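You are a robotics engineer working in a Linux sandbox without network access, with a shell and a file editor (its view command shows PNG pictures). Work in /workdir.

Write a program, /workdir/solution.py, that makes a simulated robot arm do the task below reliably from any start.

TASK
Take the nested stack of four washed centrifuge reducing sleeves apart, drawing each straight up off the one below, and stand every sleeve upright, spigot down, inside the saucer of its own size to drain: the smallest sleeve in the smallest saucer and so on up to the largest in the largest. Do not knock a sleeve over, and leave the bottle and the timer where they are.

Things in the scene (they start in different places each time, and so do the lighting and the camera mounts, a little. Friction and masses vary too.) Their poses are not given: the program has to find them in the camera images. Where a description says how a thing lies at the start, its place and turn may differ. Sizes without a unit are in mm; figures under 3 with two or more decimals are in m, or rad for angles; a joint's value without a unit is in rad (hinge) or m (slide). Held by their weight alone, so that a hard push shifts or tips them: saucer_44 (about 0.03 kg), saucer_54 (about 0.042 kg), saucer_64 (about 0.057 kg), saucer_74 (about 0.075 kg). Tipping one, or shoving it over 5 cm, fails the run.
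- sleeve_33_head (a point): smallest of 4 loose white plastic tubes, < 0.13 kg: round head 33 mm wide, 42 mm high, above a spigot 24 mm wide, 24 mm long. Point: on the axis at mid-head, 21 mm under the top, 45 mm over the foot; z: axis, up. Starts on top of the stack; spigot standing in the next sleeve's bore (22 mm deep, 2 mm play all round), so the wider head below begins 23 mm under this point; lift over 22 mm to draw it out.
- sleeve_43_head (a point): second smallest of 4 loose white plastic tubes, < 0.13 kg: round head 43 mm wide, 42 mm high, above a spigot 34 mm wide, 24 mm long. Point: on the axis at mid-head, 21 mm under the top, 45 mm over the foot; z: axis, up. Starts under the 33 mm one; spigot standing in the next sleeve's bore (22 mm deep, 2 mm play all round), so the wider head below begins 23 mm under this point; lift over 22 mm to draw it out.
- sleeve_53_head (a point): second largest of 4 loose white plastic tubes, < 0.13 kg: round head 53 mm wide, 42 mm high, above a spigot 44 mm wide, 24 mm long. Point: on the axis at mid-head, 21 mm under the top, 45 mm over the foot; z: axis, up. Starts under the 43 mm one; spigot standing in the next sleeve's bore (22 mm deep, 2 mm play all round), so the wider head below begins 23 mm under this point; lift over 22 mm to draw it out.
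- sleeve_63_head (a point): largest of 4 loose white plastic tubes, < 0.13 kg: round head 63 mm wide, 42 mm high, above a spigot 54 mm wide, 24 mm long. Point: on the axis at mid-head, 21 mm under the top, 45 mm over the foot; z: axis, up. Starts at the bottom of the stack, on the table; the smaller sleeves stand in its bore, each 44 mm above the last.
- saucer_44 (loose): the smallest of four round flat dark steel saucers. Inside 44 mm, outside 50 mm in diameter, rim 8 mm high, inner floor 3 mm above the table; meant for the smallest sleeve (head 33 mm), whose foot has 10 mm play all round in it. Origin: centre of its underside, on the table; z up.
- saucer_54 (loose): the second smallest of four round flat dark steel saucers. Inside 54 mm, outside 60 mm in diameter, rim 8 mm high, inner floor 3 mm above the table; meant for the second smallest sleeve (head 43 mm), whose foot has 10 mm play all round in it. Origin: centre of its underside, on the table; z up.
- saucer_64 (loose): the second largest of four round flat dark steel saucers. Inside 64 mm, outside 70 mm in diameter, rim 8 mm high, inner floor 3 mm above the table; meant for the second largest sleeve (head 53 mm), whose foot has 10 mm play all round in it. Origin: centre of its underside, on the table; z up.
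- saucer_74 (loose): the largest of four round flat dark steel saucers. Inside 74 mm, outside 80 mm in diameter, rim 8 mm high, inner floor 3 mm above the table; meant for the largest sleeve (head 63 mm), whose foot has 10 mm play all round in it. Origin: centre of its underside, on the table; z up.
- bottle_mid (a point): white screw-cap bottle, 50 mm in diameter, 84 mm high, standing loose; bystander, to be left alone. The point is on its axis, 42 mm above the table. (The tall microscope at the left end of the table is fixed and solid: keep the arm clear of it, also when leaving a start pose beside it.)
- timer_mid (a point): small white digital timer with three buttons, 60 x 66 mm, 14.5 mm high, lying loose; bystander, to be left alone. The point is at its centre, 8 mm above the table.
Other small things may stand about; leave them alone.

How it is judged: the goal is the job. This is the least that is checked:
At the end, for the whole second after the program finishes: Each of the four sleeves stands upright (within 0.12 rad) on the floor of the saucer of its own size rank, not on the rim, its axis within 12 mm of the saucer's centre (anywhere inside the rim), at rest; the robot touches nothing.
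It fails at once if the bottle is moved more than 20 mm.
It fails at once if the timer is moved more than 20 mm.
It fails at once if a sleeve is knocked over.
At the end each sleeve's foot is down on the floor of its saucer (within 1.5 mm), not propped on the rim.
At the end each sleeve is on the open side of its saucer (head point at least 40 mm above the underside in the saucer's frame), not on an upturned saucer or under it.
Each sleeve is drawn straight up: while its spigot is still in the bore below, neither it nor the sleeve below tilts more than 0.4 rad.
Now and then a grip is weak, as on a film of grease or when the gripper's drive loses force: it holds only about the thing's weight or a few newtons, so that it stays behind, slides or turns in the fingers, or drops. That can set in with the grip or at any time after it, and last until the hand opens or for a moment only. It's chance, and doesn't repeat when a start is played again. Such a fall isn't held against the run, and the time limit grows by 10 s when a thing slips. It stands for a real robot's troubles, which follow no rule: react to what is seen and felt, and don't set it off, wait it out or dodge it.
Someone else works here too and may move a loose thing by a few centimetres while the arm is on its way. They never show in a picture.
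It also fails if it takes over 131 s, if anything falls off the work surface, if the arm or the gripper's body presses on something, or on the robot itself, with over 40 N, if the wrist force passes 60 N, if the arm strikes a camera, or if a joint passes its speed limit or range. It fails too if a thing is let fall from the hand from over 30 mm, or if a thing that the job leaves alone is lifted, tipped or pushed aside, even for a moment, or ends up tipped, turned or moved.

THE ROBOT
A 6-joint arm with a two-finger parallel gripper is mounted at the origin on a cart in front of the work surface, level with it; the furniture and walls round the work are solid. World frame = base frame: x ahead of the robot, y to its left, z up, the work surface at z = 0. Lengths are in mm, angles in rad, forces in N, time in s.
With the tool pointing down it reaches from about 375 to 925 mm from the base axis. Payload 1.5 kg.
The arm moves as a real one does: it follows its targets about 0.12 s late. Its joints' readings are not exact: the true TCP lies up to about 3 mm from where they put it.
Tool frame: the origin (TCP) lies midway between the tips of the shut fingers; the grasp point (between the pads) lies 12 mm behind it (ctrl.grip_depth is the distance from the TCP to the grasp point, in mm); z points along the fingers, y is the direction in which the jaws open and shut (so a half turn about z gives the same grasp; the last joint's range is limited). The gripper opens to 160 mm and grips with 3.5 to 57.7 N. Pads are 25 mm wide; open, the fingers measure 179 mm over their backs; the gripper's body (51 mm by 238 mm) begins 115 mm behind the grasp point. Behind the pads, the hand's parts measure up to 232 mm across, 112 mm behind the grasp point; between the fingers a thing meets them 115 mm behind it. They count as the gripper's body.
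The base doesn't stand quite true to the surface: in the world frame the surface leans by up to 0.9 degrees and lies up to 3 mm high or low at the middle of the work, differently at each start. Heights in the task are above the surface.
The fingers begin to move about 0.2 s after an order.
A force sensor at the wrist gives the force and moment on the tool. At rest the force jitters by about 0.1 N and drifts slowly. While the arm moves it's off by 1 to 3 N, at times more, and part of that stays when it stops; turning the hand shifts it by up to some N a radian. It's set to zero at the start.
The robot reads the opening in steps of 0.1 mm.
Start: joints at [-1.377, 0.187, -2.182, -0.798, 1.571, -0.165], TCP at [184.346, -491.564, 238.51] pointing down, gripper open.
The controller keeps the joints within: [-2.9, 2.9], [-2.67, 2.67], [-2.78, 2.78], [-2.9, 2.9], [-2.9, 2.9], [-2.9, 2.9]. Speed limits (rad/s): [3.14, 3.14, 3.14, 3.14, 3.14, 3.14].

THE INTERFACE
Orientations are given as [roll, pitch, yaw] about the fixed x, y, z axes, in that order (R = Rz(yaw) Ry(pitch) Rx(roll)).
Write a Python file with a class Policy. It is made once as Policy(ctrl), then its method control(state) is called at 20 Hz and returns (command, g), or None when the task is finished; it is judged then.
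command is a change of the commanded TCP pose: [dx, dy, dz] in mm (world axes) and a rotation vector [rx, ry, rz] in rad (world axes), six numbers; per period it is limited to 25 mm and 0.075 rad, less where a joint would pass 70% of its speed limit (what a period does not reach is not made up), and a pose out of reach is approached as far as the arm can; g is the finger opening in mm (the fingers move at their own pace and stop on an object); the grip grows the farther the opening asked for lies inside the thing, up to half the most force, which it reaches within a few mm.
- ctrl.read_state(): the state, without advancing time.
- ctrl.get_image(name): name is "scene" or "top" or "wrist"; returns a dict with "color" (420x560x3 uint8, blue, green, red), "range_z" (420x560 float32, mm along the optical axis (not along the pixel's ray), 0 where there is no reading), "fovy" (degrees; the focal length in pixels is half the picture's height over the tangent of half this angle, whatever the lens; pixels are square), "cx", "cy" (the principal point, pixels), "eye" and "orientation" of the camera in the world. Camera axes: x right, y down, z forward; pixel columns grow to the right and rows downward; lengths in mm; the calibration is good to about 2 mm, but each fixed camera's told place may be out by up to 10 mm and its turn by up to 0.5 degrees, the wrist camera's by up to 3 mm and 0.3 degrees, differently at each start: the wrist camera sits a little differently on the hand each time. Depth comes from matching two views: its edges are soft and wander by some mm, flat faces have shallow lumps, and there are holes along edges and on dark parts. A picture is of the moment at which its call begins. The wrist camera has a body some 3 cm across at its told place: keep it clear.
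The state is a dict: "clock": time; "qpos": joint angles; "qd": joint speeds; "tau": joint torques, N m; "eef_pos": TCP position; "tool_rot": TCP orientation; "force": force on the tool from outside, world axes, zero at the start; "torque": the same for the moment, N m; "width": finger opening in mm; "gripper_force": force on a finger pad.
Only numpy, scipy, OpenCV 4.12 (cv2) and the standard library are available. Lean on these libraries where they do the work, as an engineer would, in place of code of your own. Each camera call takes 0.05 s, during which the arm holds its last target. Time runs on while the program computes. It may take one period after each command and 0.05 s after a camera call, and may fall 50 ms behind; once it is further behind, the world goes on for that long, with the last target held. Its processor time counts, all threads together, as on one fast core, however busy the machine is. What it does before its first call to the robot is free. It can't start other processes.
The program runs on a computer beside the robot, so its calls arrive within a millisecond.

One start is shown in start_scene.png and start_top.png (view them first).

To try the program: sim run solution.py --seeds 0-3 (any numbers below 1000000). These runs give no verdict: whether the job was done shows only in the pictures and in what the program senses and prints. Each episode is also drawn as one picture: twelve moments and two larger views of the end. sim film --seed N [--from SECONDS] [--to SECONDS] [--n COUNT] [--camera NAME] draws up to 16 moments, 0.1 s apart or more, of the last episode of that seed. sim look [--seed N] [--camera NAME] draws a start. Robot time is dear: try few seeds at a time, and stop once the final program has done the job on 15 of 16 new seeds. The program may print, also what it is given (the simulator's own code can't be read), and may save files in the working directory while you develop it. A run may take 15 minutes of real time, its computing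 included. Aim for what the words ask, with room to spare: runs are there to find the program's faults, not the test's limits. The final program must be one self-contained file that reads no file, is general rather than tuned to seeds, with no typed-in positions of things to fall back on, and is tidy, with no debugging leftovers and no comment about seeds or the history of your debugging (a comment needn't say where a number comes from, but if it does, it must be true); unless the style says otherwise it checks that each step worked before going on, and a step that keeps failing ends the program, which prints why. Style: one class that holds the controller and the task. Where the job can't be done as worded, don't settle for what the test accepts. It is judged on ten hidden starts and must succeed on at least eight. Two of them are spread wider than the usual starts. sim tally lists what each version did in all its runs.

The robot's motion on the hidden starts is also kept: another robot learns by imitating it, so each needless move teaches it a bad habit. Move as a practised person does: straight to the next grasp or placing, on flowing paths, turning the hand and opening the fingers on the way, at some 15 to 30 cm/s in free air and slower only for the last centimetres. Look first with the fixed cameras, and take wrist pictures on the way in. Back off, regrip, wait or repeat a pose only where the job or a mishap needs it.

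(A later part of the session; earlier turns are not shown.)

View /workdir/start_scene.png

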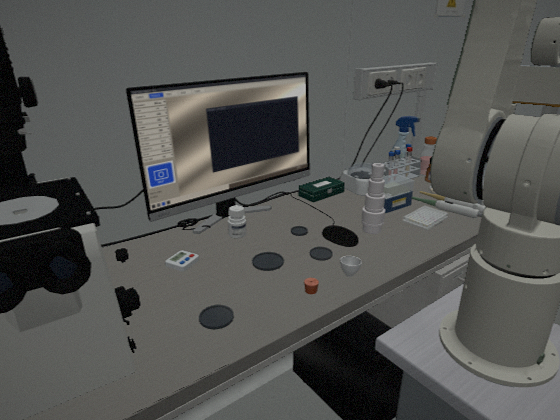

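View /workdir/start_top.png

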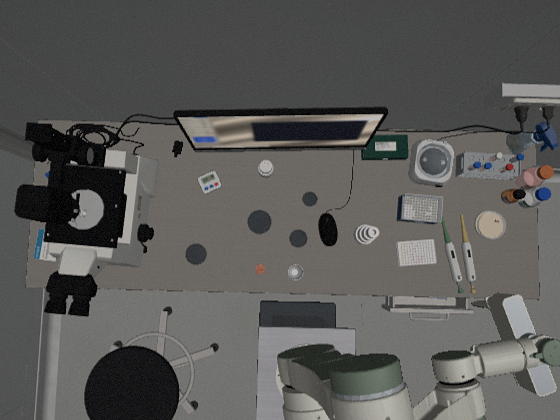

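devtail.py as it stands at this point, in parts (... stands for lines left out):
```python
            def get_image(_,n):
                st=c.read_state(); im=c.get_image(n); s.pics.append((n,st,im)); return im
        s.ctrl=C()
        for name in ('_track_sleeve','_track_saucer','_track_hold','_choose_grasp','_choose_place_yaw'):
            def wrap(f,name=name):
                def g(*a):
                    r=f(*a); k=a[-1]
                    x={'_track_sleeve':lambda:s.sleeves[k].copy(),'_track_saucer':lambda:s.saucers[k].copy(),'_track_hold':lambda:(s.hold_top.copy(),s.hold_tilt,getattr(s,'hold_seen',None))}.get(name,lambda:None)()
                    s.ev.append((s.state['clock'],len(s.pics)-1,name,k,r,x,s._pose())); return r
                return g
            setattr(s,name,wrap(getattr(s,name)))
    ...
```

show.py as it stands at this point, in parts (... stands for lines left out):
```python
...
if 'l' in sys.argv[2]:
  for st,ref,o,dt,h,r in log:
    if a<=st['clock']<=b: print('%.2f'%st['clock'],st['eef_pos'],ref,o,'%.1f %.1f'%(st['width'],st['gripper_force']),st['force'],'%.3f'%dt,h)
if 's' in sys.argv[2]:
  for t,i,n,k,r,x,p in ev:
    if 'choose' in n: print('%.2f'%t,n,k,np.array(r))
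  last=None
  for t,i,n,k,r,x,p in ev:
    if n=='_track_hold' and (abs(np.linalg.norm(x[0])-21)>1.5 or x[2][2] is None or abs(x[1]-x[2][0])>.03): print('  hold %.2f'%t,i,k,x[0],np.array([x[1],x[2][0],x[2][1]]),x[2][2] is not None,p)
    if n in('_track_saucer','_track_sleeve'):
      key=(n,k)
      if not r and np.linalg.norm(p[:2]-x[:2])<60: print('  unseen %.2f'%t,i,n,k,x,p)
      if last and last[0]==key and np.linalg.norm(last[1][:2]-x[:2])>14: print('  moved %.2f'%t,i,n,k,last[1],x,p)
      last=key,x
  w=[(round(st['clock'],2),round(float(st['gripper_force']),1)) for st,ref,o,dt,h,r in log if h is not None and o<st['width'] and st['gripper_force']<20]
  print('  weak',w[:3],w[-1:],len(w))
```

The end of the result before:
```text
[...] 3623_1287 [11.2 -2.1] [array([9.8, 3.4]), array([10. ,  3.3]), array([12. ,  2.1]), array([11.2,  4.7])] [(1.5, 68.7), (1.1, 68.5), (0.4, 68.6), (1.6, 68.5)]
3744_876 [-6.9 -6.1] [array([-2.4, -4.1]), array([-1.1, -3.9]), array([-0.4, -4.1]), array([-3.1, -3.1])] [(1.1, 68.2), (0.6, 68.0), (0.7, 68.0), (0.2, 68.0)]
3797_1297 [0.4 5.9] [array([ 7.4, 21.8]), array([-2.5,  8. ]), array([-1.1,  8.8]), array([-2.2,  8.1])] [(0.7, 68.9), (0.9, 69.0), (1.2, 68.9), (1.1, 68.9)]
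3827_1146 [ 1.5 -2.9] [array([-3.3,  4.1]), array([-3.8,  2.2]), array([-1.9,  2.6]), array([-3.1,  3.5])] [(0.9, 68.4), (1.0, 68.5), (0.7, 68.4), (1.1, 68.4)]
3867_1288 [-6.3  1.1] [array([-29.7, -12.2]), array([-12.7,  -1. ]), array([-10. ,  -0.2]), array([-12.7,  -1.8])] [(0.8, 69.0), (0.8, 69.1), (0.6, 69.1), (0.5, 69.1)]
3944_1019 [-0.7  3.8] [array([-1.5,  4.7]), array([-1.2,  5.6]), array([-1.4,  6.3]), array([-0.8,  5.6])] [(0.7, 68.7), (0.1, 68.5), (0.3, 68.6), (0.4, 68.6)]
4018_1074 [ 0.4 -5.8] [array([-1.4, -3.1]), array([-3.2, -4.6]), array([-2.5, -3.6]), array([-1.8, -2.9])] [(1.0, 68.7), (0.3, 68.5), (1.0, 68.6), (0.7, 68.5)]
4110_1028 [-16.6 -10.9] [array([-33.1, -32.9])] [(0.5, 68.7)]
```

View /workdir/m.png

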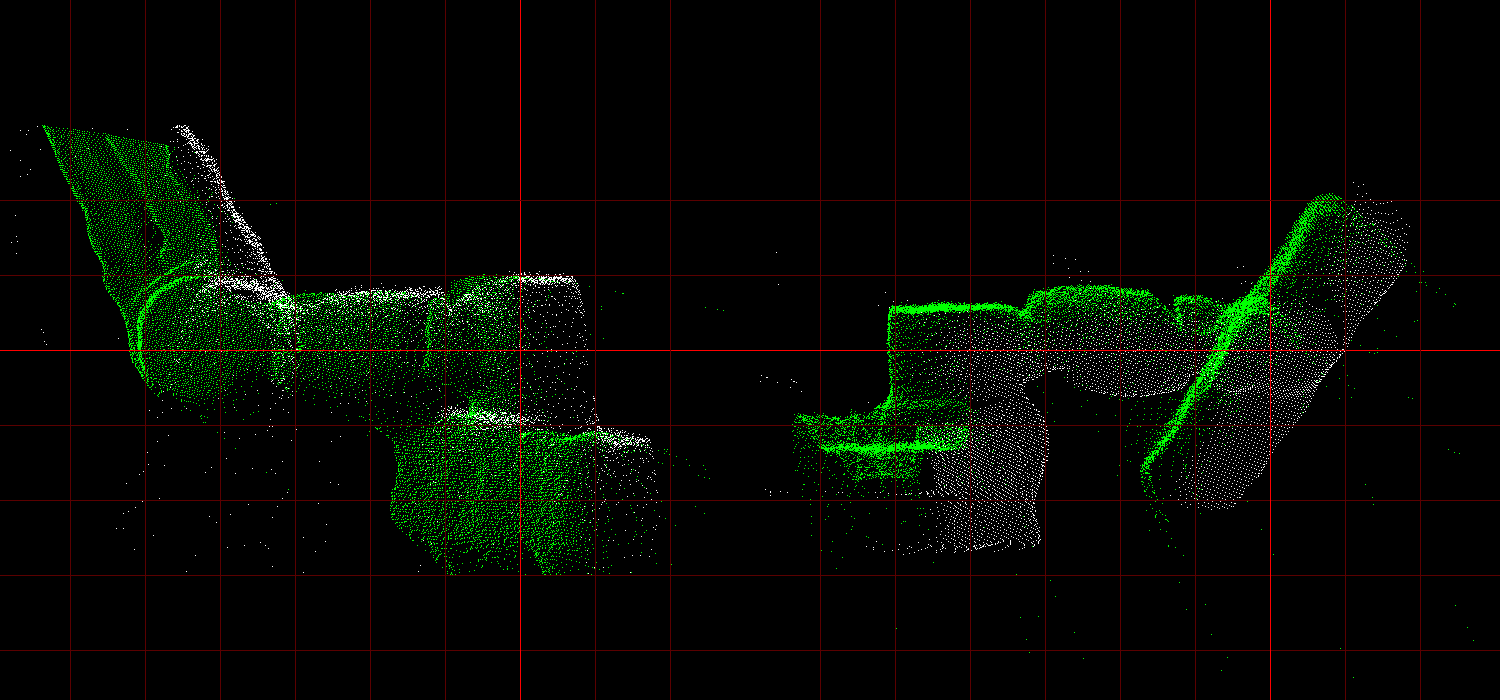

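```bash
cd /workdir; cp solution.py v1.py; python3 - <<'E'
s=open('solution.py').read()
def rep(a,b):
    global s
    assert s.count(a)==1,a
    s=s.replace(a,b)
def between(a,b,new):
    global s
    i=s.index(a);j=s.index(b,i) if b else len(s);s=s[:i]+new+s[j:]

between('# Sleeves and saucers','class Policy','''# Sleeves and saucers, smallest first.
HEAD_RADIUS = np.array([16.5, 21.5, 26.5, 31.5])
SAUCER_RADIUS = np.array([25.0, 30.0, 35.0, 40.0])
SLEEVE_HEIGHT, MID_HEAD, STACK_PITCH = 66.0, 21.0, 44.0
SAUCER_FLOOR, SAUCER_RIM = 3.0, 8.0

# Arm links, fitted to the robot's joint and pose readings.
SHOULDER_HEIGHT, SIDE_OFFSET, WRIST_LINK, TOOL_LENGTH = 339.6, 86.3, 206.5, 275.2

# Motion.
PERIOD, ARM_LAG = 0.05, 0.11
FREE_SPEED, NEAR_SPEED, DRAW_SPEED, TOUCH_SPEED = 260.0, 120.0, 100.0, 30.0
TURN_SPEED = 1.0
BLEND = np.hanning(11)[1:-1] / np.hanning(11).sum()    # rounds corners, starts and stops
DRAW_OUT = 52.0                      # straight lift after a grasp
HOVER = 56.0                         # straight descent to a grasp, straight rise after a release
LANDING = 45.0                       # straight descent with a sleeve
JAW_ROOM, SQUEEZE = 30.0, 8.0        # opening beyond the head's width, and inside it
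WEAK_GRIP = 12.0                     # N on a pad; a sound grip gives more than twice that
TOUCH_FORCE, BUMP_FORCE = 3.5, 15.0  # N
IN_VIEW = 150.0                      # the wrist camera looks for a target from this far
SIDE_ROOM, HEAD_ROOM = 35.0, 18.0    # clearance sought beside and above obstacles
YAWS = np.linspace(-1.8, 1.8, 19)
UPRIGHT_TILTS = (-1.0, 1.25)         # tilts at which the hand can stand a sleeve down

# Obstacle map, and the finer view of the table top.
MAP_ORIGIN, MAP_SHAPE, MAP_CELL, MAP_LAYER = np.array([-100.0, -900.0]), (220, 360), 5.0, 10.0
VIEW_ORIGIN, VIEW_SHAPE, VIEW_CELL = np.array([280.0, -700.0]), (320, 700), 2.0

UP = np.array([0.0, 0.0, 1.0])
RING = np.array([[np.cos(a), np.sin(a), 0.0] for a in np.arange(8) * np.pi / 4])
ATTEMPTS = 6


''')
between('class Policy','    # ------------------------------------------------------------------ motion','''class Policy:
    """The task is a generator that yields once per control period; a failed step raises RuntimeError."""

    def __init__(self, ctrl):
        self.ctrl = ctrl
        self.state = None
        self.task = self._task()
        self.table = np.zeros(3)        # the surface: z = a x + b y + c
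        self.camera_skew = 0.0          # the wrist camera's error along the jaw axis
        self.last_picture = -np.inf
        self.sleeves = None             # x, y and height of the top of each sleeve
        self.saucers = None             # x, y of each saucer
        self.fallen = None              # mid-head point and axis of a sleeve that is not upright
        self.held = None                # index of the sleeve in the fingers
        self.hold_top = None            # middle of its top, in tool axes from the grasp point
        self.hold_tilt = 0.0            # tilt of the hand at which it hangs upright

    def control(self, state):
        if self.state is None:
            self._start_motion(state)
        self.state = state
        self._observe_command()
        try:
            next(self.task)
        except StopIteration:
            return None
        return self._command(), float(self.opening)

    # ------------------------------------------------------------------ the task

    def _task(self):
        try:
            self._survey()
            for k in range(4):
                yield from self._transfer(k)
        except RuntimeError as why:
            print(f"Stopped: {why}")
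        if self.held is None and self.rise_to > self.carrot[2]:
            yield from self._move(self._raised(self.carrot, self.rise_to - self.carrot[2]), NEAR_SPEED)

    def _transfer(self, k):
        """Bring sleeve k into its saucer, starting over from wherever a mishap leaves it."""
        name = f"the {2 * HEAD_RADIUS[k]:.0f} mm sleeve"
        lost = False
        for _ in range(ATTEMPTS):
            try:
                if lost:
                    yield from self._search(k)
                    lost = False
                if self.held is None and not self._in_saucer(k):
                    yield from self._pick(k)
                    if not (yield from self._draw_out(k)):
                        self._report(f"{name} is not held firmly; gripping it again")
                        continue
                if self.held is not None and not (yield from self._place(k)):
                    self._report(f"{name} cannot be placed with this hold; setting it down")
                    yield from self._set_aside(k)
                if self._in_saucer(k):
                    self._report(f"{name} stands in its saucer")
                    return
            except RuntimeError as why:
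                self._report(f"{name}: {why}")
                self._halt(self.reference)
                lost = self.held is None
        if self.held is not None:
            yield from self._set_aside(k)
        raise RuntimeError(f"{name} is not in its saucer after {ATTEMPTS} attempts")

    def _report(self, text):
        print(f"{self.state['clock']:5.1f} s: {text}")

    def _in_saucer(self, k):
        x, y, top = self.sleeves[k]
        return (self.fallen is None and np.linalg.norm([x, y] - self.saucers[k]) < 11.0
                and abs(top - SLEEVE_HEIGHT - SAUCER_FLOOR) < 2.0)

    def _pick(self, k):
        """Come down over sleeve k, wherever it is, and grip its head."""
        width = 2 * HEAD_RADIUS[k]
        angles = self.carrot[3:]

        def aim():
            return np.r_[self._grasp_point(k, angles[1]), angles]

        def choose_angles():
            nonlocal angles
            angles = self._choose_grasp(k)

        def look(_):
            return self.fallen is not None or self._track_sleeve(self._picture("wrist"), k)

        self.travel_opening = width + JAW_ROOM
        goal = aim()
        straddling = np.linalg.norm((goal - self.carrot)[:3]) < 10.0 and self.state["width"] > width + 5.0
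        if self.fallen is not None or not straddling:
            goal = yield from self._approach(aim, choose_angles, look, HOVER)
        self.route = deque([(goal, NEAR_SPEED)])
        calm = self.state["force"]
        while np.linalg.norm(self.reference[:3] - goal[:3]) > 3.0:
            self._check_bump(calm)
            yield
        self.opening = width - SQUEEZE
        closed = yield from self._wait(
            lambda: self.state["gripper_force"] > 0.5 and self.state["width"] < width + 1.5, 1.5)
        if not closed or self.state["width"] < width - 3.0:
            raise RuntimeError("the fingers did not close on its head")
        yield
        middle, axis = self.fallen or (goal[:3], UP)
        rotation = self._rotation(goal)
        self.hold_top = (middle + MID_HEAD * axis - goal[:3]) @ rotation
        heading = np.array([np.cos(goal[3]), np.sin(goal[3]), 0.0])
        self.hold_tilt = goal[4] + np.arctan2(axis @ heading, axis[2])
        self.held, self.travel_opening = k, self.opening

    def _draw_out(self, k):
        """Start the straight lift. If the sleeve does not come along firmly, put it back and open."""
        seat, hold_top = self.carrot.copy(), self.hold_top
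        self.rise_to = seat[2] + DRAW_OUT
        self.route = deque([(self._raised(seat, DRAW_OUT), DRAW_SPEED)])
        while self.carrot[2] < self.rise_to - DRAW_SPEED * PERIOD and not self._grip_is_weak():
            yield
        if not self._grip_is_weak():
            self._track_hold(self._picture("wrist"), k)
            sagged = (hold_top - self.hold_top) @ self._rotation(seat)[2]
            if sagged < (3.5 if self.fallen is None else 8.0):
                self.fallen = None
                return True
        self._halt(self.reference)
        if self.reference[2] < seat[2] + 5.0:
            self.route.append((seat, TOUCH_SPEED))
        else:
            yield from self._touch_down(seat, 0.0)
        yield from self._release(k)
        if self.fallen is not None or not self._track_sleeve(self._picture("wrist"), k):
            raise RuntimeError("the grip was weak and it has been let go")
        return False

    def _grip_is_weak(self):
        return self.state["gripper_force"] < WEAK_GRIP

    def _place(self, k):
        """Stand the held sleeve in its saucer. False if the hold does not allow carrying it there."""
        if not UPRIGHT_TILTS[0] <= self.hold_tilt <= UPRIGHT_TILTS[1]:
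            return False
        yaw = None

        def aim():
            return self._landing_pose(self.saucers[k], SAUCER_FLOOR, yaw, self.hold_tilt)

        def choose_angles():
            nonlocal yaw
            cost = self._place_cost(k, [self.hold_tilt])[:, 0] + 0.2 * np.abs(YAWS - self.carrot[3])
            yaw = YAWS[cost.argmin()]

        def look(distance):
            picture, before = self._picture("wrist"), self.hold_top
            self._track_hold(picture, k)
            if np.linalg.norm(self.hold_top - before) > 4.0 and distance > 180.0:
                return None
            return distance < IN_VIEW and (self._track_saucer(picture, k)
                                           or distance < 75.0 and self._track_saucer_from_side(k))

        goal = yield from self._approach(aim, choose_angles, look, LANDING)
        if goal is None:
            return False
        yield from self._touch_down(goal, 5.0)
        yield from self._let_stand(k, self.saucers[k], SAUCER_FLOOR)
        return True

    def _set_aside(self, k):
        """Put the held sleeve down on the nearest free table, upright if the hold allows."""
        upright = UPRIGHT_TILTS[0] <= self.hold_tilt <= UPRIGHT_TILTS[1]
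        tilt = self.hold_tilt if upright else self.hold_tilt - np.copysign(np.pi / 2, self.hold_tilt)
        spot, yaw = self._choose_spot(k, tilt, upright)

        def aim():
            return self._landing_pose(spot, 0.0, yaw, tilt)

        def look(_):
            self._track_hold(self._picture("wrist"), k)
            return True

        goal = yield from self._approach(aim, lambda: None, look, LANDING)
        yield from self._touch_down(goal, 5.0)
        if upright:
            yield from self._let_stand(k, spot, 0.0)
        else:
            yield from self._release(k)
            yield from self._search(k)

    def _approach(self, aim, choose_angles, look, hover):
        """Fly to `hover` above the pose aim() and on down, steering by pictures.

        look(distance) updates what aim() is based on and says whether the target was seen, or
        None to break off. The descent only begins with the target in view. Returns the goal when
        the hand is nearly there, or None.
        """
        choose_angles()
        goal = aim()
        open_above = self.rise_to - 15.0
        self._plan(self._raised(goal, hover))
        seen = descending = peeked = False
        calm, deadline = self.state["force"], None
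        while True:
            yield
            self._check_bump(calm)
            pose, now = self._pose(), self.state["clock"]
            if pose[2] > open_above:
                self.opening = self.travel_opening
            if self.held is not None and self.state["width"] < 2 * HEAD_RADIUS[self.held] - 5.0:
                self._lose_hold()
            distance = np.linalg.norm(pose[:2] - goal[:2])
            interval = np.inf if self.held is None else 0.65
            if distance < IN_VIEW or self.held is not None and self._grip_is_weak():
                interval = 0.32
            if now - self.last_picture > interval:
                seen = look(distance)
                if seen is None:
                    return None
                shift = aim() - goal
                stray = np.linalg.norm(shift[:2]) + 100.0 * abs(shift[4])
                if stray > (6.0 if descending else 15.0) or peeked and seen and not descending:
                    if stray > 20.0:
                        choose_angles()
                    if descending:
                        self._halt(self.reference)
                        self.rise_to = min(goal[2] + hover, max(self.reference[2], pose[2]))
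                    goal, descending, peeked = aim(), False, False
                    self._plan(self._raised(goal, hover))
                elif not peeked:
                    goal = goal + shift
                    self._bend_route(shift, descending)
            if descending:
                if pose[2] - goal[2] < 30.0:
                    return goal
            elif self.route:
                deadline = None
            elif seen:
                self.route.append((self._raised(goal, 7.0), NEAR_SPEED))
                descending = True
            elif deadline is None:
                deadline = now + 0.8
            elif now > deadline:
                if peeked:
                    raise RuntimeError("the place to go to is not in view")
                # The hand hides it: draw back and up until the wrist camera sees past the fingers.
                peeked, back = True, -45.0 * np.array([np.cos(goal[3]), np.sin(goal[3])])
                self._plan(self._raised(goal, hover + 50.0) + np.r_[back, 0, 0, 0])

    def _check_bump(self, calm):
        """Back off along the way the hand came if the wrist force jumps."""
        if np.linalg.norm(self.state["force"] - calm) > BUMP_FORCE:
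            push = self.state["force"] - calm
            self._halt(self._pose() + np.r_[2.0 * push / np.linalg.norm(push), 0, 0])
            self.rise_to = self.carrot[2] + (20.0 if self.held is not None else HOVER)
            raise RuntimeError("the hand bumped into something")

    def _lose_hold(self):
        self.held = None
        raise RuntimeError("it has slipped out of the fingers")

    def _touch_down(self, goal, beyond):
        """Lower the held sleeve until the wrist feels it land, at most `beyond` past `goal`."""
        self.route = deque([(goal, TOUCH_SPEED), (self._raised(goal, -beyond), TOUCH_SPEED / 3)])
        if self.carrot[2] > goal[2] + 7.0:
            self.route.appendleft((self._raised(goal, 7.0), NEAR_SPEED))
        forces = [self.state["force"][2]]
        while not self._arrived():
            yield
            low = self._pose()[2] < goal[2] + 12.0
            if self.state["force"][2] - np.median(forces[-8:]) > (TOUCH_FORCE if low else 2 * TOUCH_FORCE):
                self._halt(np.r_[self.reference[:2], self._pose()[2] + 0.5, self.reference[3:]])
                return
            forces.append(self.state["force"][2])

    def _release(self, k):
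        self.opening = self.travel_opening = 2 * HEAD_RADIUS[k] + JAW_ROOM - 6.0
        if not (yield from self._wait(lambda: self.state["width"] > 2 * HEAD_RADIUS[k] + 6.0, 1.5)):
            raise RuntimeError("the fingers did not open")
        self.held = None
        self.rise_to = self.carrot[2] + HOVER

    def _let_stand(self, k, spot, floor):
        """Let go of the sleeve and see that it stands at `spot`."""
        yield from self._release(k)
        self.sleeves[k] = *spot, SLEEVE_HEIGHT + floor
        if not self._track_sleeve(self._picture("wrist"), k):
            raise RuntimeError("it is not seen standing where it was set down")

    def _search(self, k):
        """Find sleeve k after a mishap, once it is at rest: from above with the wrist camera."""
        self.opening = self.travel_opening = max(self.state["width"], 2 * HEAD_RADIUS[k] + JAW_ROOM)
        yield from self._wait(lambda: self.state["width"] > self.opening - 10.0, 1.0)
        self.rise_to = self.carrot[2] + HOVER
        self.fallen, spot, last = None, self.carrot[:2], None
        for _ in range(4):
            yield from self._look_down_on(spot)
            self.opening = 150.0
            for _ in range(10):
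                picture = self._picture("wrist")
                if self.sleeves[k, 2] > 100.0 and self._track_sleeve(picture, k, 150.0):
                    return
                found = self._find_loose_sleeve(picture, k)
                if found is None:
                    break
                if last is not None and np.linalg.norm(found[0] - last[0]) < 2.0:
                    self._note_loose_sleeve(picture, k, *found)
                    return
                last = found
                yield from self._wait(lambda: False, 0.4)
            spot = self._spot_stray(k, self.sleeves[k, :2])
        raise RuntimeError("it is nowhere to be seen")

    def _look_down_on(self, spot):
        """Bring the hand high above `spot`, or as near to that as there is room."""
        steps = np.arange(-120.0, 121.0, 30.0)
        poses = np.array([[spot[0] + dx, spot[1] + dy, max(240.0, self.rise_to), self.carrot[3], 0.2]
                          for dx in steps for dy in steps])
        cost = self._pose_cost(poses, 150.0, []) + np.linalg.norm(poses[:, :2] - spot, axis=1) / 60.0
        self._plan(poses[cost.argmin()])
        yield from self._wait(self._arrived, 10.0)

    def _wait(self, condition, timeout):
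        end = self.state["clock"] + timeout
        while not condition():
            if self.state["clock"] > end:
                return False
            yield
        return True

''')
rep('''np.allclose(self.reference, self.carrot, atol=1e-3)''','''np.abs((self.reference - self.carrot) * [1, 1, 1, 100, 100]).max() < 0.3''')
rep('''        self.trail.append(self.carrot)
''','''        if self.carrot[2] > self.rise_to - 0.1:
            self.rise_to = -np.inf
        self.trail.append(self.carrot)
''')
rep('''                self.carrot = self.route.popleft()[0].copy()
            else:
                self.carrot = self.carrot + gap * time_left / time_needed
            time_left -= time_needed
        if self.carrot[2] > self.rise_to - 0.1:
            self.rise_to = -np.inf
''','''                self.carrot = self.route.popleft()[0].copy()
            else:
                self.carrot = self.carrot + gap * time_left / time_needed
            if self.carrot[2] > self.rise_to - 1.0:
                self.rise_to = -np.inf
            time_left -= time_needed
''')
rep('''        while not self._arrived():
            yield
        yield
        yield
''','''        while not self._arrived():
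            yield
''')
between('    def _hand_points','    def _clearance','''    def _held_outline(self):
        """Rings round the held sleeve's top and foot, in tool axes from the grasp point."""
        upright = self._rotation(np.array([0.0, 0.0, 0.0, 0.0, self.hold_tilt]))
        ring = RING * HEAD_RADIUS[self.held]
        return self.hold_top + np.vstack([ring, ring - UP * SLEEVE_HEIGHT]) @ upright

    def _landing_pose(self, spot, floor, yaw, tilt):
        """The pose in which the held sleeve rests at `spot`, `floor` above the table."""
        pose = np.array([*spot, self._surface(*spot) + floor, yaw, tilt])
        outline = self._held_outline() @ self._rotation(pose).T
        pose[:3] -= [*outline[:, :2].mean(axis=0), outline[:, 2].min()]
        return pose

    def _grasp_point(self, k, tilt):
        """Mid-head of sleeve k; higher on a fallen one if the finger tips would touch the table."""
        x, y, top = self.sleeves[k]
        if self.fallen is None:
            return np.array([x, y, self._surface(x, y) + top - MID_HEAD])
        near_rim = np.any(np.linalg.norm(self.saucers - [x, y], axis=1) < SAUCER_RADIUS + HEAD_RADIUS[k] + 28)
        tips = self.ctrl.grip_depth * np.cos(tilt) + 12.5 * abs(np.sin(tilt))
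        lowest = self._surface(x, y) + tips + (SAUCER_RIM + 2.0 if near_rim else 4.0)
        return np.array([x, y, max(self.fallen[0][2], lowest)])

    def _wrist_frame(self, poses):
        """Tool rotations, wrist centres, and the directions of the last link and of joint 4's axis."""
        rotation = self._rotation(poses)
        axis = rotation[:, :, 2]
        wrist = poses[:, :3] - axis * (TOOL_LENGTH - self.ctrl.grip_depth)
        radius = np.maximum(np.linalg.norm(wrist[:, :2], axis=1), SIDE_OFFSET)
        heading = np.arctan2(wrist[:, 1], wrist[:, 0]) - np.arcsin(SIDE_OFFSET / radius)
        left = np.c_[-np.sin(heading), np.cos(heading), np.zeros(len(poses))]
        link = np.cross(axis, left)
        return rotation, wrist, link / np.linalg.norm(link, axis=1, keepdims=True), left

    def _hand_points(self, poses, opening, carrying):
        """World points (pose, point, xyz) outlining the hand, the wrist links and any load."""
        jaw = opening / 2
        fingers = [(x, side * y, z) for x in (-13, 13) for side in (-1, 1)
                   for y, z in ((jaw, 12), (jaw + 10, 12), (jaw + 15, -50))]
        body = [(x, y, -108) for x in (-26, 26) for y in np.linspace(-119, 119, 7)]
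        back = [(x, y, z) for x in (-26, 26) for y in (-119, 119) for z in (-160, -210)]
        camera = RING[::2] * 20 + [74, -5, -180]
        outline = [fingers, body, back, camera, RING[::2] * 44 + [0, 0, -250], RING[1::2] * 44 + [0, 0, -312]]
        if carrying:
            outline.append(self._held_outline())
        rotation, wrist, link, left = self._wrist_frame(poses)
        links = [wrist - link * behind + left * aside - UP * 48.0 for behind, aside in
                 ((70, 0), (140, 0), (200, 30), (200, -25), (200, -80), (200, -135))]
        return np.concatenate([np.vstack(outline) @ rotation.transpose(0, 2, 1) + poses[:, None, :3],
                               np.stack(links, axis=1)], axis=1)

''')
between('    def _overreach','    def _column','''    def _overreach(self, poses):
        """How far each pose lies outside what the arm can fold, stretch or turn its hand to."""
        rotation, wrist, link, left = self._wrist_frame(poses)
        joint = wrist - link * WRIST_LINK
        ahead = np.cross(joint, left)[:, 2]
        span = np.hypot(ahead, joint[:, 2] - SHOULDER_HEIGHT)
        off_column = np.hypot(ahead, np.maximum(0.0, joint[:, 2] - SHOULDER_HEIGHT))
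        last_joint = np.arccos(np.clip(np.sum(link * rotation[:, :, 0], axis=1), -1.0, 1.0))
        return np.max([np.zeros(len(poses)), 172.0 - span, span - 735.0, 150.0 - off_column, 100.0 - joint[:, 2],
                       370.0 - np.linalg.norm(poses[:, :2], axis=1), 200.0 * (last_joint - 2.75)], axis=0)

    def _pose_cost(self, poses, opening, ignore):
        """What it costs in clearance and reach to work at each pose and to rise from it."""
        room = self._clearance(self._hand_points(poses, opening, False), ignore, (0.0, HOVER)).min(axis=1)
        reach = np.maximum(self._overreach(poses), self._overreach(self._raised(poses, HOVER)))
        return (np.maximum(0.0, SIDE_ROOM - room) / 12.0) ** 2 + reach / 2.0

    def _standing_cost(self, k, spot, tilts):
        """Cost (yaw, tilt) of holding sleeve k where it would stand at `spot`."""
        height = self._surface(*spot) + SLEEVE_HEIGHT - MID_HEAD
        poses = np.array([[*spot, height, yaw, tilt] for yaw in YAWS for tilt in tilts])
        cost = self._pose_cost(poses, 2 * HEAD_RADIUS[k] + JAW_ROOM, [k]) + 0.25 * poses[:, 3] ** 2
        return cost.reshape(len(YAWS), len(tilts))

    def _place_cost(self, k, tilts):
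        return self._standing_cost(k, self.saucers[k], tilts)

    def _choose_grasp(self, k):
        """Yaw and tilt with room at the sleeve and at its saucer, and little turning."""
        if self.fallen is None:
            yaws, leans, tilts = YAWS, np.zeros(len(YAWS)), np.linspace(0.0, 0.4, 5)
        else:
            # The jaws must lie square to the sleeve's axis; its lean is then taken out by tilting.
            middle, axis = self.fallen
            bearing = np.arctan2(middle[1], middle[0]) - 0.15
            yaws = np.arctan2(axis[1], axis[0]) + np.array([0.0, np.pi])
            yaws = bearing + (yaws - bearing + np.pi) % (2 * np.pi) - np.pi
            leans, tilts = np.arccos(axis[2]) * np.array([1.0, -1.0]), np.linspace(-0.8, 0.8, 17)
        poses = np.array([[*self._grasp_point(k, tilt), yaw, tilt] for yaw in yaws for tilt in tilts])
        here = self._pose_cost(poses, 2 * HEAD_RADIUS[k] + JAW_ROOM, self._column(k))
        hold_tilts, which = np.unique((leans[:, None] + tilts).ravel(), return_inverse=True)
        onward = self._place_cost(k, hold_tilts)[:, which] + 0.2 * np.abs(YAWS[:, None] - poses[:, 3])
        onward = onward.min(axis=0) + np.abs(hold_tilts[which]) ** 2
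        if self.fallen is not None:
            placeable = (hold_tilts[which] >= UPRIGHT_TILTS[0]) & (hold_tilts[which] <= UPRIGHT_TILTS[1])
            onward = np.where(placeable, onward, 8.0) + (hold_tilts[which] < -0.4)
        cost = here + onward + 0.25 * poses[:, 3] ** 2 + 0.7 * np.abs(poses[:, 4]) \\
            + np.abs(poses[:, 3:] - self.carrot[3:]) @ [0.1, 0.5] + 100.0 * (here > 6.5)
        if self.fallen is not None and here[cost.argmin()] > 6.5:
            raise RuntimeError("there is no room to grip it where it has fallen")
        return poses[cost.argmin(), 3:]

    def _choose_spot(self, k, tilt, upright):
        """A free place on the table near the hand, and a yaw, for setting sleeve k down."""
        spots = np.argwhere(self.bare_table[::10, ::10] > 50.0) * 10 * VIEW_CELL + VIEW_ORIGIN + self.map_shift
        taken = np.vstack([self.saucers, np.delete(self.sleeves[:, :2], k, axis=0)])
        spots = spots[np.linalg.norm(spots[:, None] - taken, axis=2).min(axis=1) > 90.0]
        if not len(spots):
            raise RuntimeError("there is no free place to set it down")
        distance = np.linalg.norm(spots - self.carrot[:2], axis=1)
        best = np.inf, None, None
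        for i in np.argsort(distance)[:6] if upright else np.argsort(distance)[:90:3]:
            # A sleeve laid down must leave room for the slanting grasp that stands it up.
            tilts = [tilt] if upright else [tilt, -np.copysign(0.7, self.hold_tilt)]
            cost = self._standing_cost(k, spots[i], tilts).sum(axis=1)
            cost += 0.3 * np.abs(YAWS - self.carrot[3]) + distance[i] / 100.0
            if cost.min() < best[0]:
                best = cost.min(), spots[i], YAWS[cost.argmin()]
        return best[1:]

''')
between('        ignore = [] if self.held','        lifts = np','''        carrying = self.held is not None
        ignore = [self.held] if carrying else []
        ends = self._clearance(self._hand_points(line[[0, -1]], self.travel_opening, carrying), ignore)[:, 0]
        wanted = np.clip(np.minimum(ends[0] + 0.3 * length * share, ends[1] + 0.3 * length * (1 - share)) - 5.0,
                         8.0, SIDE_ROOM)
''')
between('            room = self._clearance(self._hand_points(path','            if cost < best[0]:','''            room = self._clearance(self._hand_points(path, self.travel_opening, carrying), ignore, lifts)
            crowding = 1000.0 * np.maximum(0.0, 1.0 - room / wanted[:, None]) ** 2
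            level = (crowding + lifts).argmin(axis=1)
            level[[0, -1]] = 0
            path[:, 2] += self._taut(lifts[level])
            cost = np.linalg.norm(np.diff(path[:, :3], axis=0), axis=1).sum() + abs(bulge) / 2 \\
                + crowding[np.arange(len(path)), level][1:-1].max() + 20.0 * self._overreach(path[1:-1]).max()
''')
between('        self.saucers = self._find_saucers','        picture = self._picture("wrist")','''        self.saucers = self._find_saucers(picture)
        self._map_obstacles(picture, stack)
        self.overhead_saucers = self.saucers.copy()
        self.overhead_errors = {}       # per saucer: first wrist sighting minus overhead position
        self.map_shift = np.zeros(2)    # the overhead camera's error, by those sightings

        picture = self._picture("scene")
        sightings = [self._locate_saucer(picture, k) for k in range(4)]
        errors = {k: at - self.saucers[k] for k, at in enumerate(sightings) if at is not None}
        usual = np.median(list(errors.values()) or [[0.0, 0.0]], axis=0)
        self.scene_errors = [errors.get(k, usual) for k in range(4)]    # relative to the overhead camera

''')
rep('''Find the stack, the saucers and the obstacles from above; calibrate the wrist camera.''','''Find the stack, the saucers and the obstacles; relate the other cameras to the overhead one.''')
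rep('''        corner, cell = np.array([280.0, -700.0]), 2.0
        shade, dark, _, border = self._table_view(picture, corner, (320, 700), cell)
''','''        corner, cell = VIEW_ORIGIN, VIEW_CELL
        shade, dark, bare, border = self._table_view(picture, corner, VIEW_SHAPE, cell)
        self.bare_table = cell * cv2.distanceTransform(cv2.medianBlur(bare.astype(np.uint8), 7), cv2.DIST_L2, 5)
''')
rep('''Centres of the four dark discs, smallest first.''','''Centres of the four dark discs, smallest first. Also notes how much bare table lies where.''')
between('    def _map_obstacles','    @staticmethod\n    def _fit_circle','''    def _map_obstacles(self, picture, stack):
        """Enter all that stands in the overhead picture, but for the robot and the stack."""
        standing = picture["height"] > 22.0
        points, height = picture["points"][standing], picture["height"][standing]
        hand = picture["grasp"][:2]
        along = np.clip(points[:, :2] @ hand / (hand @ hand), 0.0, 1.0)
        in_hand = np.abs((points - picture["grasp"]) @ picture["tool"][:, :2]) < [115.0, 145.0]
        robot = (np.linalg.norm(points[:, :2] - np.outer(along, hand), axis=1) < 130.0) | in_hand.all(axis=1)
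        robot |= np.linalg.norm(points[:, :2], axis=1) < 280.0
        keep = ~robot & (np.linalg.norm(points[:, :2] - stack, axis=1) > 50.0)
        self.tops = np.zeros(MAP_SHAPE, np.float32)
        self._add_obstacles(points[keep, :2], height[keep])

    def _add_obstacles(self, places, heights):
        """Update, for each layer of height, the distance to the nearest thing that reaches it."""
        np.maximum.at(self.tops, self._map_cell(places), heights)
        self.room = np.float32(MAP_CELL) * np.array([
            cv2.distanceTransform((self.tops <= layer * MAP_LAYER).astype(np.uint8), cv2.DIST_L2, 5)
            for layer in range(55)])

    @staticmethod
    def _map_cell(places):
        cell = np.clip((places - MAP_ORIGIN) / MAP_CELL, 0, np.array(MAP_SHAPE) - 1).astype(int)
        return cell[..., 0], cell[..., 1]

''')
between('        cell = np.clip((points[..., :2] - self.map_shift','        for k, (sx','''        row, column = self._map_cell(points[..., None, :2] - self.map_shift)
        room = self.room[np.clip(height / MAP_LAYER, 0, len(self.room) - 1).astype(int), row, column]
''')
rep('''    def _locate_saucer(self, picture, k):
        """Centre of saucer k near where it was last seen, from as much of its outline as shows."""''','''    def _locate_saucer(self, picture, k, least_share=0.15):
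        """Centre of saucer k near where it was last seen, if that share of its outline shows."""''')
rep('''        spoke = np.hypot(''','''        needed = least_share * 2 * np.pi * radius
        if border.sum() < needed:
            return None
        spoke = np.hypot(''')
rep("if score.max() < 0.9 * radius:","if score.max() < needed:")
between('    def _track_saucer(','    def _top_face','''    def _track_saucer(self, picture, k, least_share=0.15):
        """Update saucer k from a wrist picture."""
        centre = self._locate_saucer(picture, k, least_share)
        if centre is None:
            return False
        self.saucers[k] = centre
        self.overhead_errors.setdefault(k, centre - self.overhead_saucers[k])
        # The smallest errors are those of saucers that nobody has moved.
        errors = sorted(self.overhead_errors.values(), key=np.linalg.norm)
        agreeing = max(([b for b in errors if np.linalg.norm(a - b) < 6.0] for a in errors), key=len)
        if len(agreeing) > 1 or np.linalg.norm(agreeing[0]) < 16.0:
            self.map_shift = np.mean(agreeing, axis=0)
        return True

    def _track_saucer_from_side(self, k):
        """Check saucer k with the scene camera while the held sleeve hides it from the wrist."""
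        centre = self._locate_saucer(self._picture("scene"), k, 0.3)
        if centre is None or not self.overhead_errors:
            return False
        centre = centre - self.scene_errors[k] + self.map_shift
        if k not in self.overhead_errors:
            self.saucers[k] = self.overhead_saucers[k] + self.map_shift
        if np.linalg.norm(centre - self.saucers[k]) > 7.0:
            self.saucers[k] = centre
        return True

''')
between('    def _track_sleeve',None,'''    def _track_sleeve(self, picture, k, search=75.0):
        """Update standing sleeve k, and any it is nested with, from a wrist picture."""
        x, y, top = self.sleeves[k]
        normal = np.r_[-self.table[:2], 1.0]
        found = self._top_face(picture, np.array([x, y, self._surface(x, y) + top]),
                               normal / np.linalg.norm(normal), k, search)
        if found is None:
            return False
        self.sleeves[self._column(k), :2] = found[:2]
        self.sleeves[k, 2] = found[2] - self._surface(*found[:2])
        return True

    def _track_hold(self, picture, k):
        """Measure how far the held sleeve has slid or turned in the fingers."""
        if not -0.45 < self.hold_tilt < 1.3:    # its top faces away from the camera
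            return
        tool, grasp = picture["tool"], picture["grasp"]
        x, y, z = ((picture["points"][::2, ::2].reshape(-1, 3) - grasp) @ tool).T
        between = (np.abs(y) < HEAD_RADIUS[k] - 4) & (np.abs(x) < HEAD_RADIUS[k] + 25) & (z > -50) & (z < 25)
        x, z = x[between], z[between]
        if len(x) < 150:
            self._lose_hold()
        # The top is the highest well-filled level, seen at the tilt that makes the levels sharpest.
        tilts = self.hold_tilt + np.arange(-0.6, 0.61, 0.04)
        levels = np.outer(np.sin(tilts), x) - np.outer(np.cos(tilts), z)
        counts = np.array([np.bincount((level + 90).astype(int) // 2, minlength=90) for level in levels])
        best = np.sum(counts ** 2, axis=1).argmax()
        level = 2.0 * np.flatnonzero(counts[best] > 0.25 * counts[best].max())[-1] - 89
        face = np.abs(levels[best] - level) < 2.5
        x, z = x[face], z[face]
        tilt = np.arctan(np.polyfit(x, z, 1)[0])
        axis = np.array([np.sin(tilt), 0.0, -np.cos(tilt)])
        level = np.median(x * axis[0] + z * axis[2])
        found = self._top_face(picture, grasp + tool @ axis * level, tool @ axis, k, 25.0)
        if found is not None:
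            self.hold_top = (found - grasp) @ tool * [1, 0, 1]
            if abs(tilt - self.hold_tilt) > 0.04:
                self.hold_tilt = tilt
        elif abs(tilt - self.hold_tilt) < 0.1:
            self.hold_top = self.hold_top + axis * (level - self.hold_top @ axis)

    def _unexplained(self, picture, k):
        """Pixels at a loose sleeve's height that are neither mapped things nor other sleeves."""
        mask = (picture["height"] > 17.0) & (picture["height"] < 85.0)
        places = picture["points"][mask][:, :2]
        new = self.room[2][self._map_cell(places - self.map_shift)] > 9.0
        for j in np.delete(np.arange(4), k):
            new &= np.linalg.norm(places - self.sleeves[j, :2], axis=1) > HEAD_RADIUS[j] + 7.0
        mask[mask] = new
        return mask

    def _spot_stray(self, k, otherwise):
        """Where the fixed cameras see something white that was not there at the start."""
        for camera in ("top", "scene"):
            picture = self._picture(camera)
            white = picture["grey"] > 1.3 * np.median(picture["grey"][np.abs(picture["height"]) < 10])
            mask = ndimage.binary_opening(self._unexplained(picture, k) & white)
            cell = (picture["points"][mask][:, :2] - VIEW_ORIGIN) / VIEW_CELL
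            cell = np.clip(cell, 0, np.array(VIEW_SHAPE) - 1).astype(int)
            mask[mask] = self.bare_table[cell[:, 0], cell[:, 1]] > 4.0
            labels, _ = ndimage.label(mask)
            sizes = np.bincount(labels.ravel(), minlength=2)[1:]
            if sizes.max() > 25:
                return np.median(picture["points"][labels == 1 + sizes.argmax(), :2], axis=0)
        return otherwise

    @staticmethod
    def _sleeve_distance(points, middle, axis, k):
        """Signed distance of points from the surface of sleeve k."""
        along = (points - middle) @ axis
        out = np.linalg.norm(points - middle - np.outer(along, axis), axis=1)

        def cylinder(radius, low, high):
            side, end = out - radius, np.maximum(low - along, along - high)
            return np.hypot(np.maximum(side, 0), np.maximum(end, 0)) + np.minimum(np.maximum(side, end), 0)

        radius = HEAD_RADIUS[k] - 0.5
        solid = np.minimum(cylinder(radius, -MID_HEAD, MID_HEAD),
                           cylinder(radius - 4.5, MID_HEAD - SLEEVE_HEIGHT, 0.0))
        return np.maximum(solid, -cylinder(radius - 7.5, MID_HEAD - 22.0, SLEEVE_HEIGHT))

    def _find_loose_sleeve(self, picture, k):
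        """Mid-head point and axis of sleeve k standing, leaning or lying on the table, or None."""
        depth_step = np.hypot(*np.gradient(np.nan_to_num(picture["height"])))
        labels, count = ndimage.label(ndimage.binary_opening(self._unexplained(picture, k), iterations=3))
        best = 0.7, None
        for label in range(1, count + 1):
            blob = (labels == label) & (depth_step < 2.0)
            points = picture["points"][blob].astype(float)
            if len(points) < 300 or picture["grey"][blob].max() < 150:
                continue
            points = points[::len(points) // 250]
            x, y = points[:, :2].mean(axis=0)
            top = np.percentile(points[:, 2], 92)
            if top - self._surface(x, y) < 2 * HEAD_RADIUS[k] - 8.0:
                continue
            starts = [([x, y, top - MID_HEAD], UP), ([x, y, top + MID_HEAD - SLEEVE_HEIGHT], -UP)]
            starts += [([x, y, top - HEAD_RADIUS[k]] + 9.0 * axis, axis) for axis in RING]
            for middle, axis in starts:
                def misfit(p):
                    return self._sleeve_distance(points, p[:3], p[3:] / np.linalg.norm(p[3:]), k)

                fit = least_squares(misfit, np.r_[middle, 25.0 * axis], loss="soft_l1", max_nfev=20)
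                score = np.mean(np.exp(-(fit.fun / 2.0) ** 2))
                if score > best[0]:
                    best = score, (fit.x[:3], fit.x[3:] / np.linalg.norm(fit.x[3:]))
        return best[1]

    def _note_loose_sleeve(self, picture, k, middle, axis):
        """Record where sleeve k came to rest, and the low things round it that fingers could hit."""
        top = middle + MID_HEAD * axis
        self.sleeves[k] = *top[:2], top[2] - self._surface(*top[:2])
        if axis[2] > np.cos(0.07) and self._track_sleeve(picture, k, 10.0):
            return
        self.fallen = middle, axis
        self.sleeves[k] = *middle[:2], SLEEVE_HEIGHT + SAUCER_FLOOR
        low = ndimage.binary_erosion((picture["height"] > 11.0) & (picture["height"] < 25.0), iterations=5)
        points = picture["points"][low]
        apart = self._sleeve_distance(points, middle, axis, k) > 8.0
        self._add_obstacles(points[apart, :2] - self.map_shift, picture["height"][low][apart])
''')
rep('''            return self.fallen is not None or self._track_sleeve(self._picture("wrist"), k)
''','''            if self.fallen is not None:
                return True
            picture = self._picture("wrist")
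            for j in range(k, 4):
                if j not in self.overhead_errors:
                    self._track_saucer(picture, j, 0.5)
            return self._track_sleeve(picture, k)
''')
open('solution.py','w').write(s)

s=open('devtail.py').read()
rep("'_choose_grasp','_choose_place_yaw'","'_choose_grasp','_track_saucer_from_side','_find_loose_sleeve','_choose_spot','_spot_stray'")
rep("r=f(*a); k=a[-1]","r=f(*a); k=a[1] if isinstance(a[0],dict) else a[0]")
rep("s.hold_tilt,getattr(s,'hold_seen',None))","s.hold_tilt),'_track_saucer_from_side':lambda:s.saucers[k].copy()")
rep("                    s.ev.append(","                    if name=='_track_saucer' and len(a)>2 and not r: return r\n                    s.ev.append(")
open('devtail.py','w').write(s)
s=open('show.py').read()
between("if 's' in",None,'''if 's' in sys.argv[2]:
  print('  grasps',[np.array(r) for t,i,n,k,r,x,p in ev if n=='_choose_grasp'])
  last={};h0=None
  for t,i,n,k,r,x,p in ev:
    if n in('_find_loose_sleeve','_choose_spot','_spot_stray','_track_saucer_from_side'): print('  %.2f'%t,i,n,k,r,x,p)
    if n=='_track_hold':
      if h0 is not None and h0[0]==k and (np.linalg.norm(x[0]-h0[1])>1.5 or x[1]!=h0[2]): print('  hold %.2f'%t,i,k,x[0],round(x[1],2),p)
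      h0=k,x[0],x[1]
    if n in('_track_saucer','_track_sleeve'):
      key=(n,k)
      if not r and np.linalg.norm(p[:2]-x[:2])<40: print('  unseen %.2f'%t,i,n,k,x,p)
      if r and key in last and np.linalg.norm(last[key][:2]-x[:2])>4 and not 67<x[-1]<71: print('  moved %.2f'%t,i,n,k,last[key],x,p)
      if r: last[key]=x
      if r and n=='_track_sleeve' and 67<x[2]<72 and ('_track_saucer',k) in last: print('  placed',k,(x[:2]-last['_track_saucer',k]),x[2].round(1),end=';')
  w=[(round(st['clock'],2),round(float(st['gripper_force']),1)) for st,ref,o,dt,h,r in log if h is not None and o<st['width'] and st['gripper_force']<20]
  print('\\n  weak',w[:3],w[-1:],len(w),'maxcpu',np.sort([l[3] for l in log[1:]])[-3:])
''')
open('show.py','w').write(s)
E
cat > r.sh <<'E'
cd /workdir; cat solution.py devtail.py $2 > dev.py; sim run dev.py --seeds $1 > out.txt
while IFS= read -r l; do case "$l" in *printed:*) ;; *" log "*) echo "$l"; python3 show.py $(echo $l | cut -d' ' -f2) s;; *) echo "$l";; esac; done < out.txt | sed 's/(forces smoothed.*limit)//'
E
python3 off.py | cut -c1-200;  bash r.sh 8,13,2
```

```text
0 [407. 272. 198.] [ 673.  104.  387.  417.  448. -151.  535.   64.] -2.1 [ 0.   0.3 -0.6  0.  -0.6  0.  -0.2  0. ] 242.55602759485618 [ 362. -127.] 0.433 0.006 0.011
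1 [572. 276. 198.] [ 414. -186.  448.  239.  386.  341.  666.  107.] 0.9 [-0.2  0.  -0.2  0.  -0.2  0.   1.   0.3] 245.18097180882805 [ 377. -105.] 0.404 0.006 0.003
2 [481. 341. 198.] [514.  49. 472. 173. 616.  26. 567. 316.] 0.8 [-0.2  0.   0.   0.  -0.2  0.1  1.2  0. ] 242.56708594072626 [398. -96.] 0.478 0.006 0.011
3 [647. 175. 198.] [ 416.  362.  656.  279.  605.  -44.  423. -180.] 0.1 [-0.2  0.3 -0.2  0.4 -0.2  0.3  0.2  0.3] 245.20985882122406 [ 415. -156.] 0.602 0.006 0.003
4 [404. 239. 198.] [563. 322. 611.  71. 449. 337. 660. -40.] 0.2 [-0.2  0.  -0.4  0.   0.2  0.   0.   0.3] 248.75868751653832 [ 361. -146.] 0.705 0.008 0.013
5 [675. 122. 198.] [ 484. -238.  432.  386.  457.  239.  585.  261.] 0.7 [0.2 0.3 0.2 0.3 0.  0.4 0.2 0.3] 248.75563974862712 [ 430. -184.] 0.281 0.007 0.004
6 [615. 155. 198.] [ 620.   16.  512.   56.  469. -209.  418.  196.] 0.9 [ 0.2  0.2 -0.2  0.1 -0.2  0.1  0.2  0.1] 248.7593478294682 [ 400. -167.] 0.283 0.006 0.003
7 [453.  57. 198.] [594.  -9. 640. 284. 584.  94. 424. 207.] -1.0 [-0.2  0.  -0.2  0.3 -0.2  0.  -0.4  0. ] 245.20622057133104 [ 318. -215.] 0.268 0.006 0.003
8 [463. 107. 198.] [ 513. -174.  663.  145.  381.  374.  613.  -91.] -0.5 [-0.2  0.  -0.2  0.4 -0.2  0.  -0.2  0. ] 245.97907786015566 [ 323. -191.] 0.287 0.006 0.003
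9 [653. 164. 198.] [455. 106. 606. 332. 652. -79. 480. 218.] 1.3 [-0.2  0.2 -0.2  0.2 -0.2  0.2  0.2  0.2] 248.77261872922296 [ 419. -163.] 0.427 0.006 0.003
10 [ 480. -152.  198.] [670.  19. 431. 251. 650. 265. 510.  86.] -2.0 [ 0.   0.3 -0.2  0.  -0.2  0.3 -1.   0. ] 245.17940674355972 [ 331. -319.] 0.397 0.006 0.003
11 [577.  19. 198.] [ 595.  321.  448. -183.  436.  268.  666.  141.] -0.3 [-0.2  0.  -0.2  0.  -0.4  0.  -0.4  0.3] 248.77243007071067 [ 380. -236.] 0.447 0.006 0.003
12 [ 384. -155.  198.] [389. 334. 466.  77. 663. -81. 601.  76.] 1.3 [-0.2  0.  -0.2  0.   1.2  0.4 -0.8  0.1] 248.76262396271227 [ 284. -323.] 0.389 0.006 0.003
13 [653. 126. 198.] [ 485.  131.  522.  277.  427. -169.  631.  270.] 1.5 [-0.2  0.2 -0.2  0.2 -0.2  0.2  0.   0.2] 248.76692647802483 [ 419. -182.] 0.44 0.006 0.003
14 [416. 165. 198.] [ 523.   48.  501. -138.  616.  138.  659.  267.] 0.5 [-0.2  0.  -0.6  0.  -0.2  0.1  0.2  0.2] 245.23713561873248 [ 365. -184.] 0.422 0.006 0.01
15 [435. 264. 198.] [ 660.   16.  493. -153.  601.  250.  385.  365.] -2.9 [ 0.   0.3 -0.6  0.  -0.4  0.   0.4  0. ] 248.75420470255048 [ 376. -135.] 0.469 0.006 0.01
seed 8: ran (30.3 s, 0.6 s of it while the program computed)
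  peaks : {'wrist_N': 8.06, 'joint_speed': 0.37}; upsets: ['saucer_44 was moved 16 mm at 6.9 s']
      5.1 s: the 33 mm sleeve is not held firmly; gripping it again
      8.8 s: the 33 mm sleeve stands in its saucer
     15.4 s: the 43 mm sleeve stands in its saucer
     21.4 s: the 53 mm sleeve stands in its saucer
     24.9 s: the 63 mm sleeve is not held firmly; gripping it again
     28.1 s: the 63 mm sleeve stands in its saucer
    log 3797_1297 skew -1.1
  grasps [array([-0.2,  0. ]), array([-0.2,  0.3]), array([-0.2,  0. ]), array([-0.2,  0. ])]
  moved 7.19 11 _track_saucer 0 [593.7   -0.63] [602.47  12.53] [559.57  12.62 141.96  -0.2   -0.  ]
  placed 0 [ 0.49 -0.43] 69.0;  placed 1 [0.73 0.61] 69.0;  placed 2 [0.67 0.28] 68.9;  placed 3 [ 0.53 -0.1 ] 68.9;
  weak [(24.55, 16.2)] [(24.55, 16.2)] 1 maxcpu [0.15 0.26 0.28]
seed 13: ran (31.53 s, 0.98 s of it while the program computed)
  peaks : {'wrist_N': 8.66, 'joint_speed': 0.39}; upsets: ['saucer_44 was moved 32 mm at 3.7 s']
      9.0 s: the 33 mm sleeve stands in its saucer
     15.3 s: the 43 mm sleeve stands in its saucer
     21.9 s: the 53 mm sleeve stands in its saucer
     26.0 s: the 63 mm sleeve is not held firmly; gripping it again
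     29.4 s: the 63 mm sleeve stands in its saucer
    log 4110_1028 skew 1.7
  grasps [array([-0.2,  0.2]), array([-0.2,  0.2]), array([-0.2,  0.2]), array([-0.2,  0.2]), array([0. , 0.2])]
  7.28 10 _track_saucer_from_side 0 True [452.6   97.65] [497.   123.13 137.51  -0.2    0.21]
  unseen 7.63 11 _track_saucer 0 [452.6   97.65] [466.36 104.86 105.6   -0.2    0.21]
  7.63 12 _track_saucer_from_side 0 True [452.6   97.65] [466.36 104.86 105.6   -0.2    0.21]
  placed 0 [-0.59 -0.54] 68.7;  unseen 13.73 22 _track_saucer 1 [506.22 270.24] [520.59 255.07 108.76  -0.2    0.2 ]
  13.73 23 _track_saucer_from_side 1 True [506.22 270.24] [520.59 255.07 108.76  -0.2    0.2 ]
  placed 1 [0.17 0.09] 68.5;  unseen 20.73 34 _track_saucer 2 [ 413.92 -174.28] [ 422.32 -168.14   97.17   -0.2     0.2 ]
  20.73 35 _track_saucer_from_side 2 True [ 413.92 -174.28] [ 422.32 -168.14   97.17   -0.2     0.2 ]
  placed 2 [0.05 0.06] 68.5;  placed 3 [0.38 0.39] 68.6;
  weak [] [] 0 maxcpu [0.18 0.19 0.2 ]
seed 2: ran (31.92 s, 0.67 s of it while the program computed)
  peaks : {'wrist_N': 7.43, 'joint_speed': 0.2}; upsets: ['saucer_44 was moved 19 mm at 7.5 s']
      9.4 s: the 33 mm sleeve stands in its saucer
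     17.0 s: the 43 mm sleeve stands in its saucer
     23.8 s: the 53 mm sleeve stands in its saucer
     29.8 s: the 63 mm sleeve stands in its saucer
    log 3795_995 skew 0.6
  grasps [array([0.2, 0.3]), array([0. , 0.3]), array([0. , 0.4]), array([0.2, 0.4])]
  placed 0 [ 0.18 -0.77] 68.8;  unseen 15.57 22 _track_saucer 1 [418.8  383.88] [442.59 373.06  98.83  -0.     0.3 ]
  15.57 23 _track_saucer_from_side 1 True [418.8  383.88] [442.59 373.06  98.83  -0.     0.3 ]
  unseen 15.92 24 _track_saucer 1 [418.8  383.88] [422.78 383.45  82.85  -0.     0.3 ]
  15.92 25 _track_saucer_from_side 1 True [418.8  383.88] [422.78 383.45  82.85  -0.     0.3 ]
  placed 1 [-0.15  0.12] 68.7;  unseen 22.67 35 _track_saucer 2 [445.61 237.32] [449.7  237.97  86.57   0.     0.4 ]
  22.67 36 _track_saucer_from_side 2 True [445.61 237.32] [449.7  237.97  86.57   0.     0.4 ]
  placed 2 [ 0.27 -0.39] 68.7;  unseen 28.47 45 _track_saucer 3 [572.96 259.05] [581.44 249.52  91.73   0.2    0.4 ]
  28.47 46 _track_saucer_from_side 3 True [572.96 259.05] [581.44 249.52  91.73   0.2    0.4 ]
  placed 3 [0.12 0.02] 68.7;
  weak [] [] 0 maxcpu [0.19 0.2  0.25]
seed 2 drawn, picture: /workdir/pics/film_37_2.png
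seed 8 drawn, picture: /workdir/pics/film_37_8.png
seed 13 drawn, picture: /workdir/pics/film_37_13.png
3 run
```

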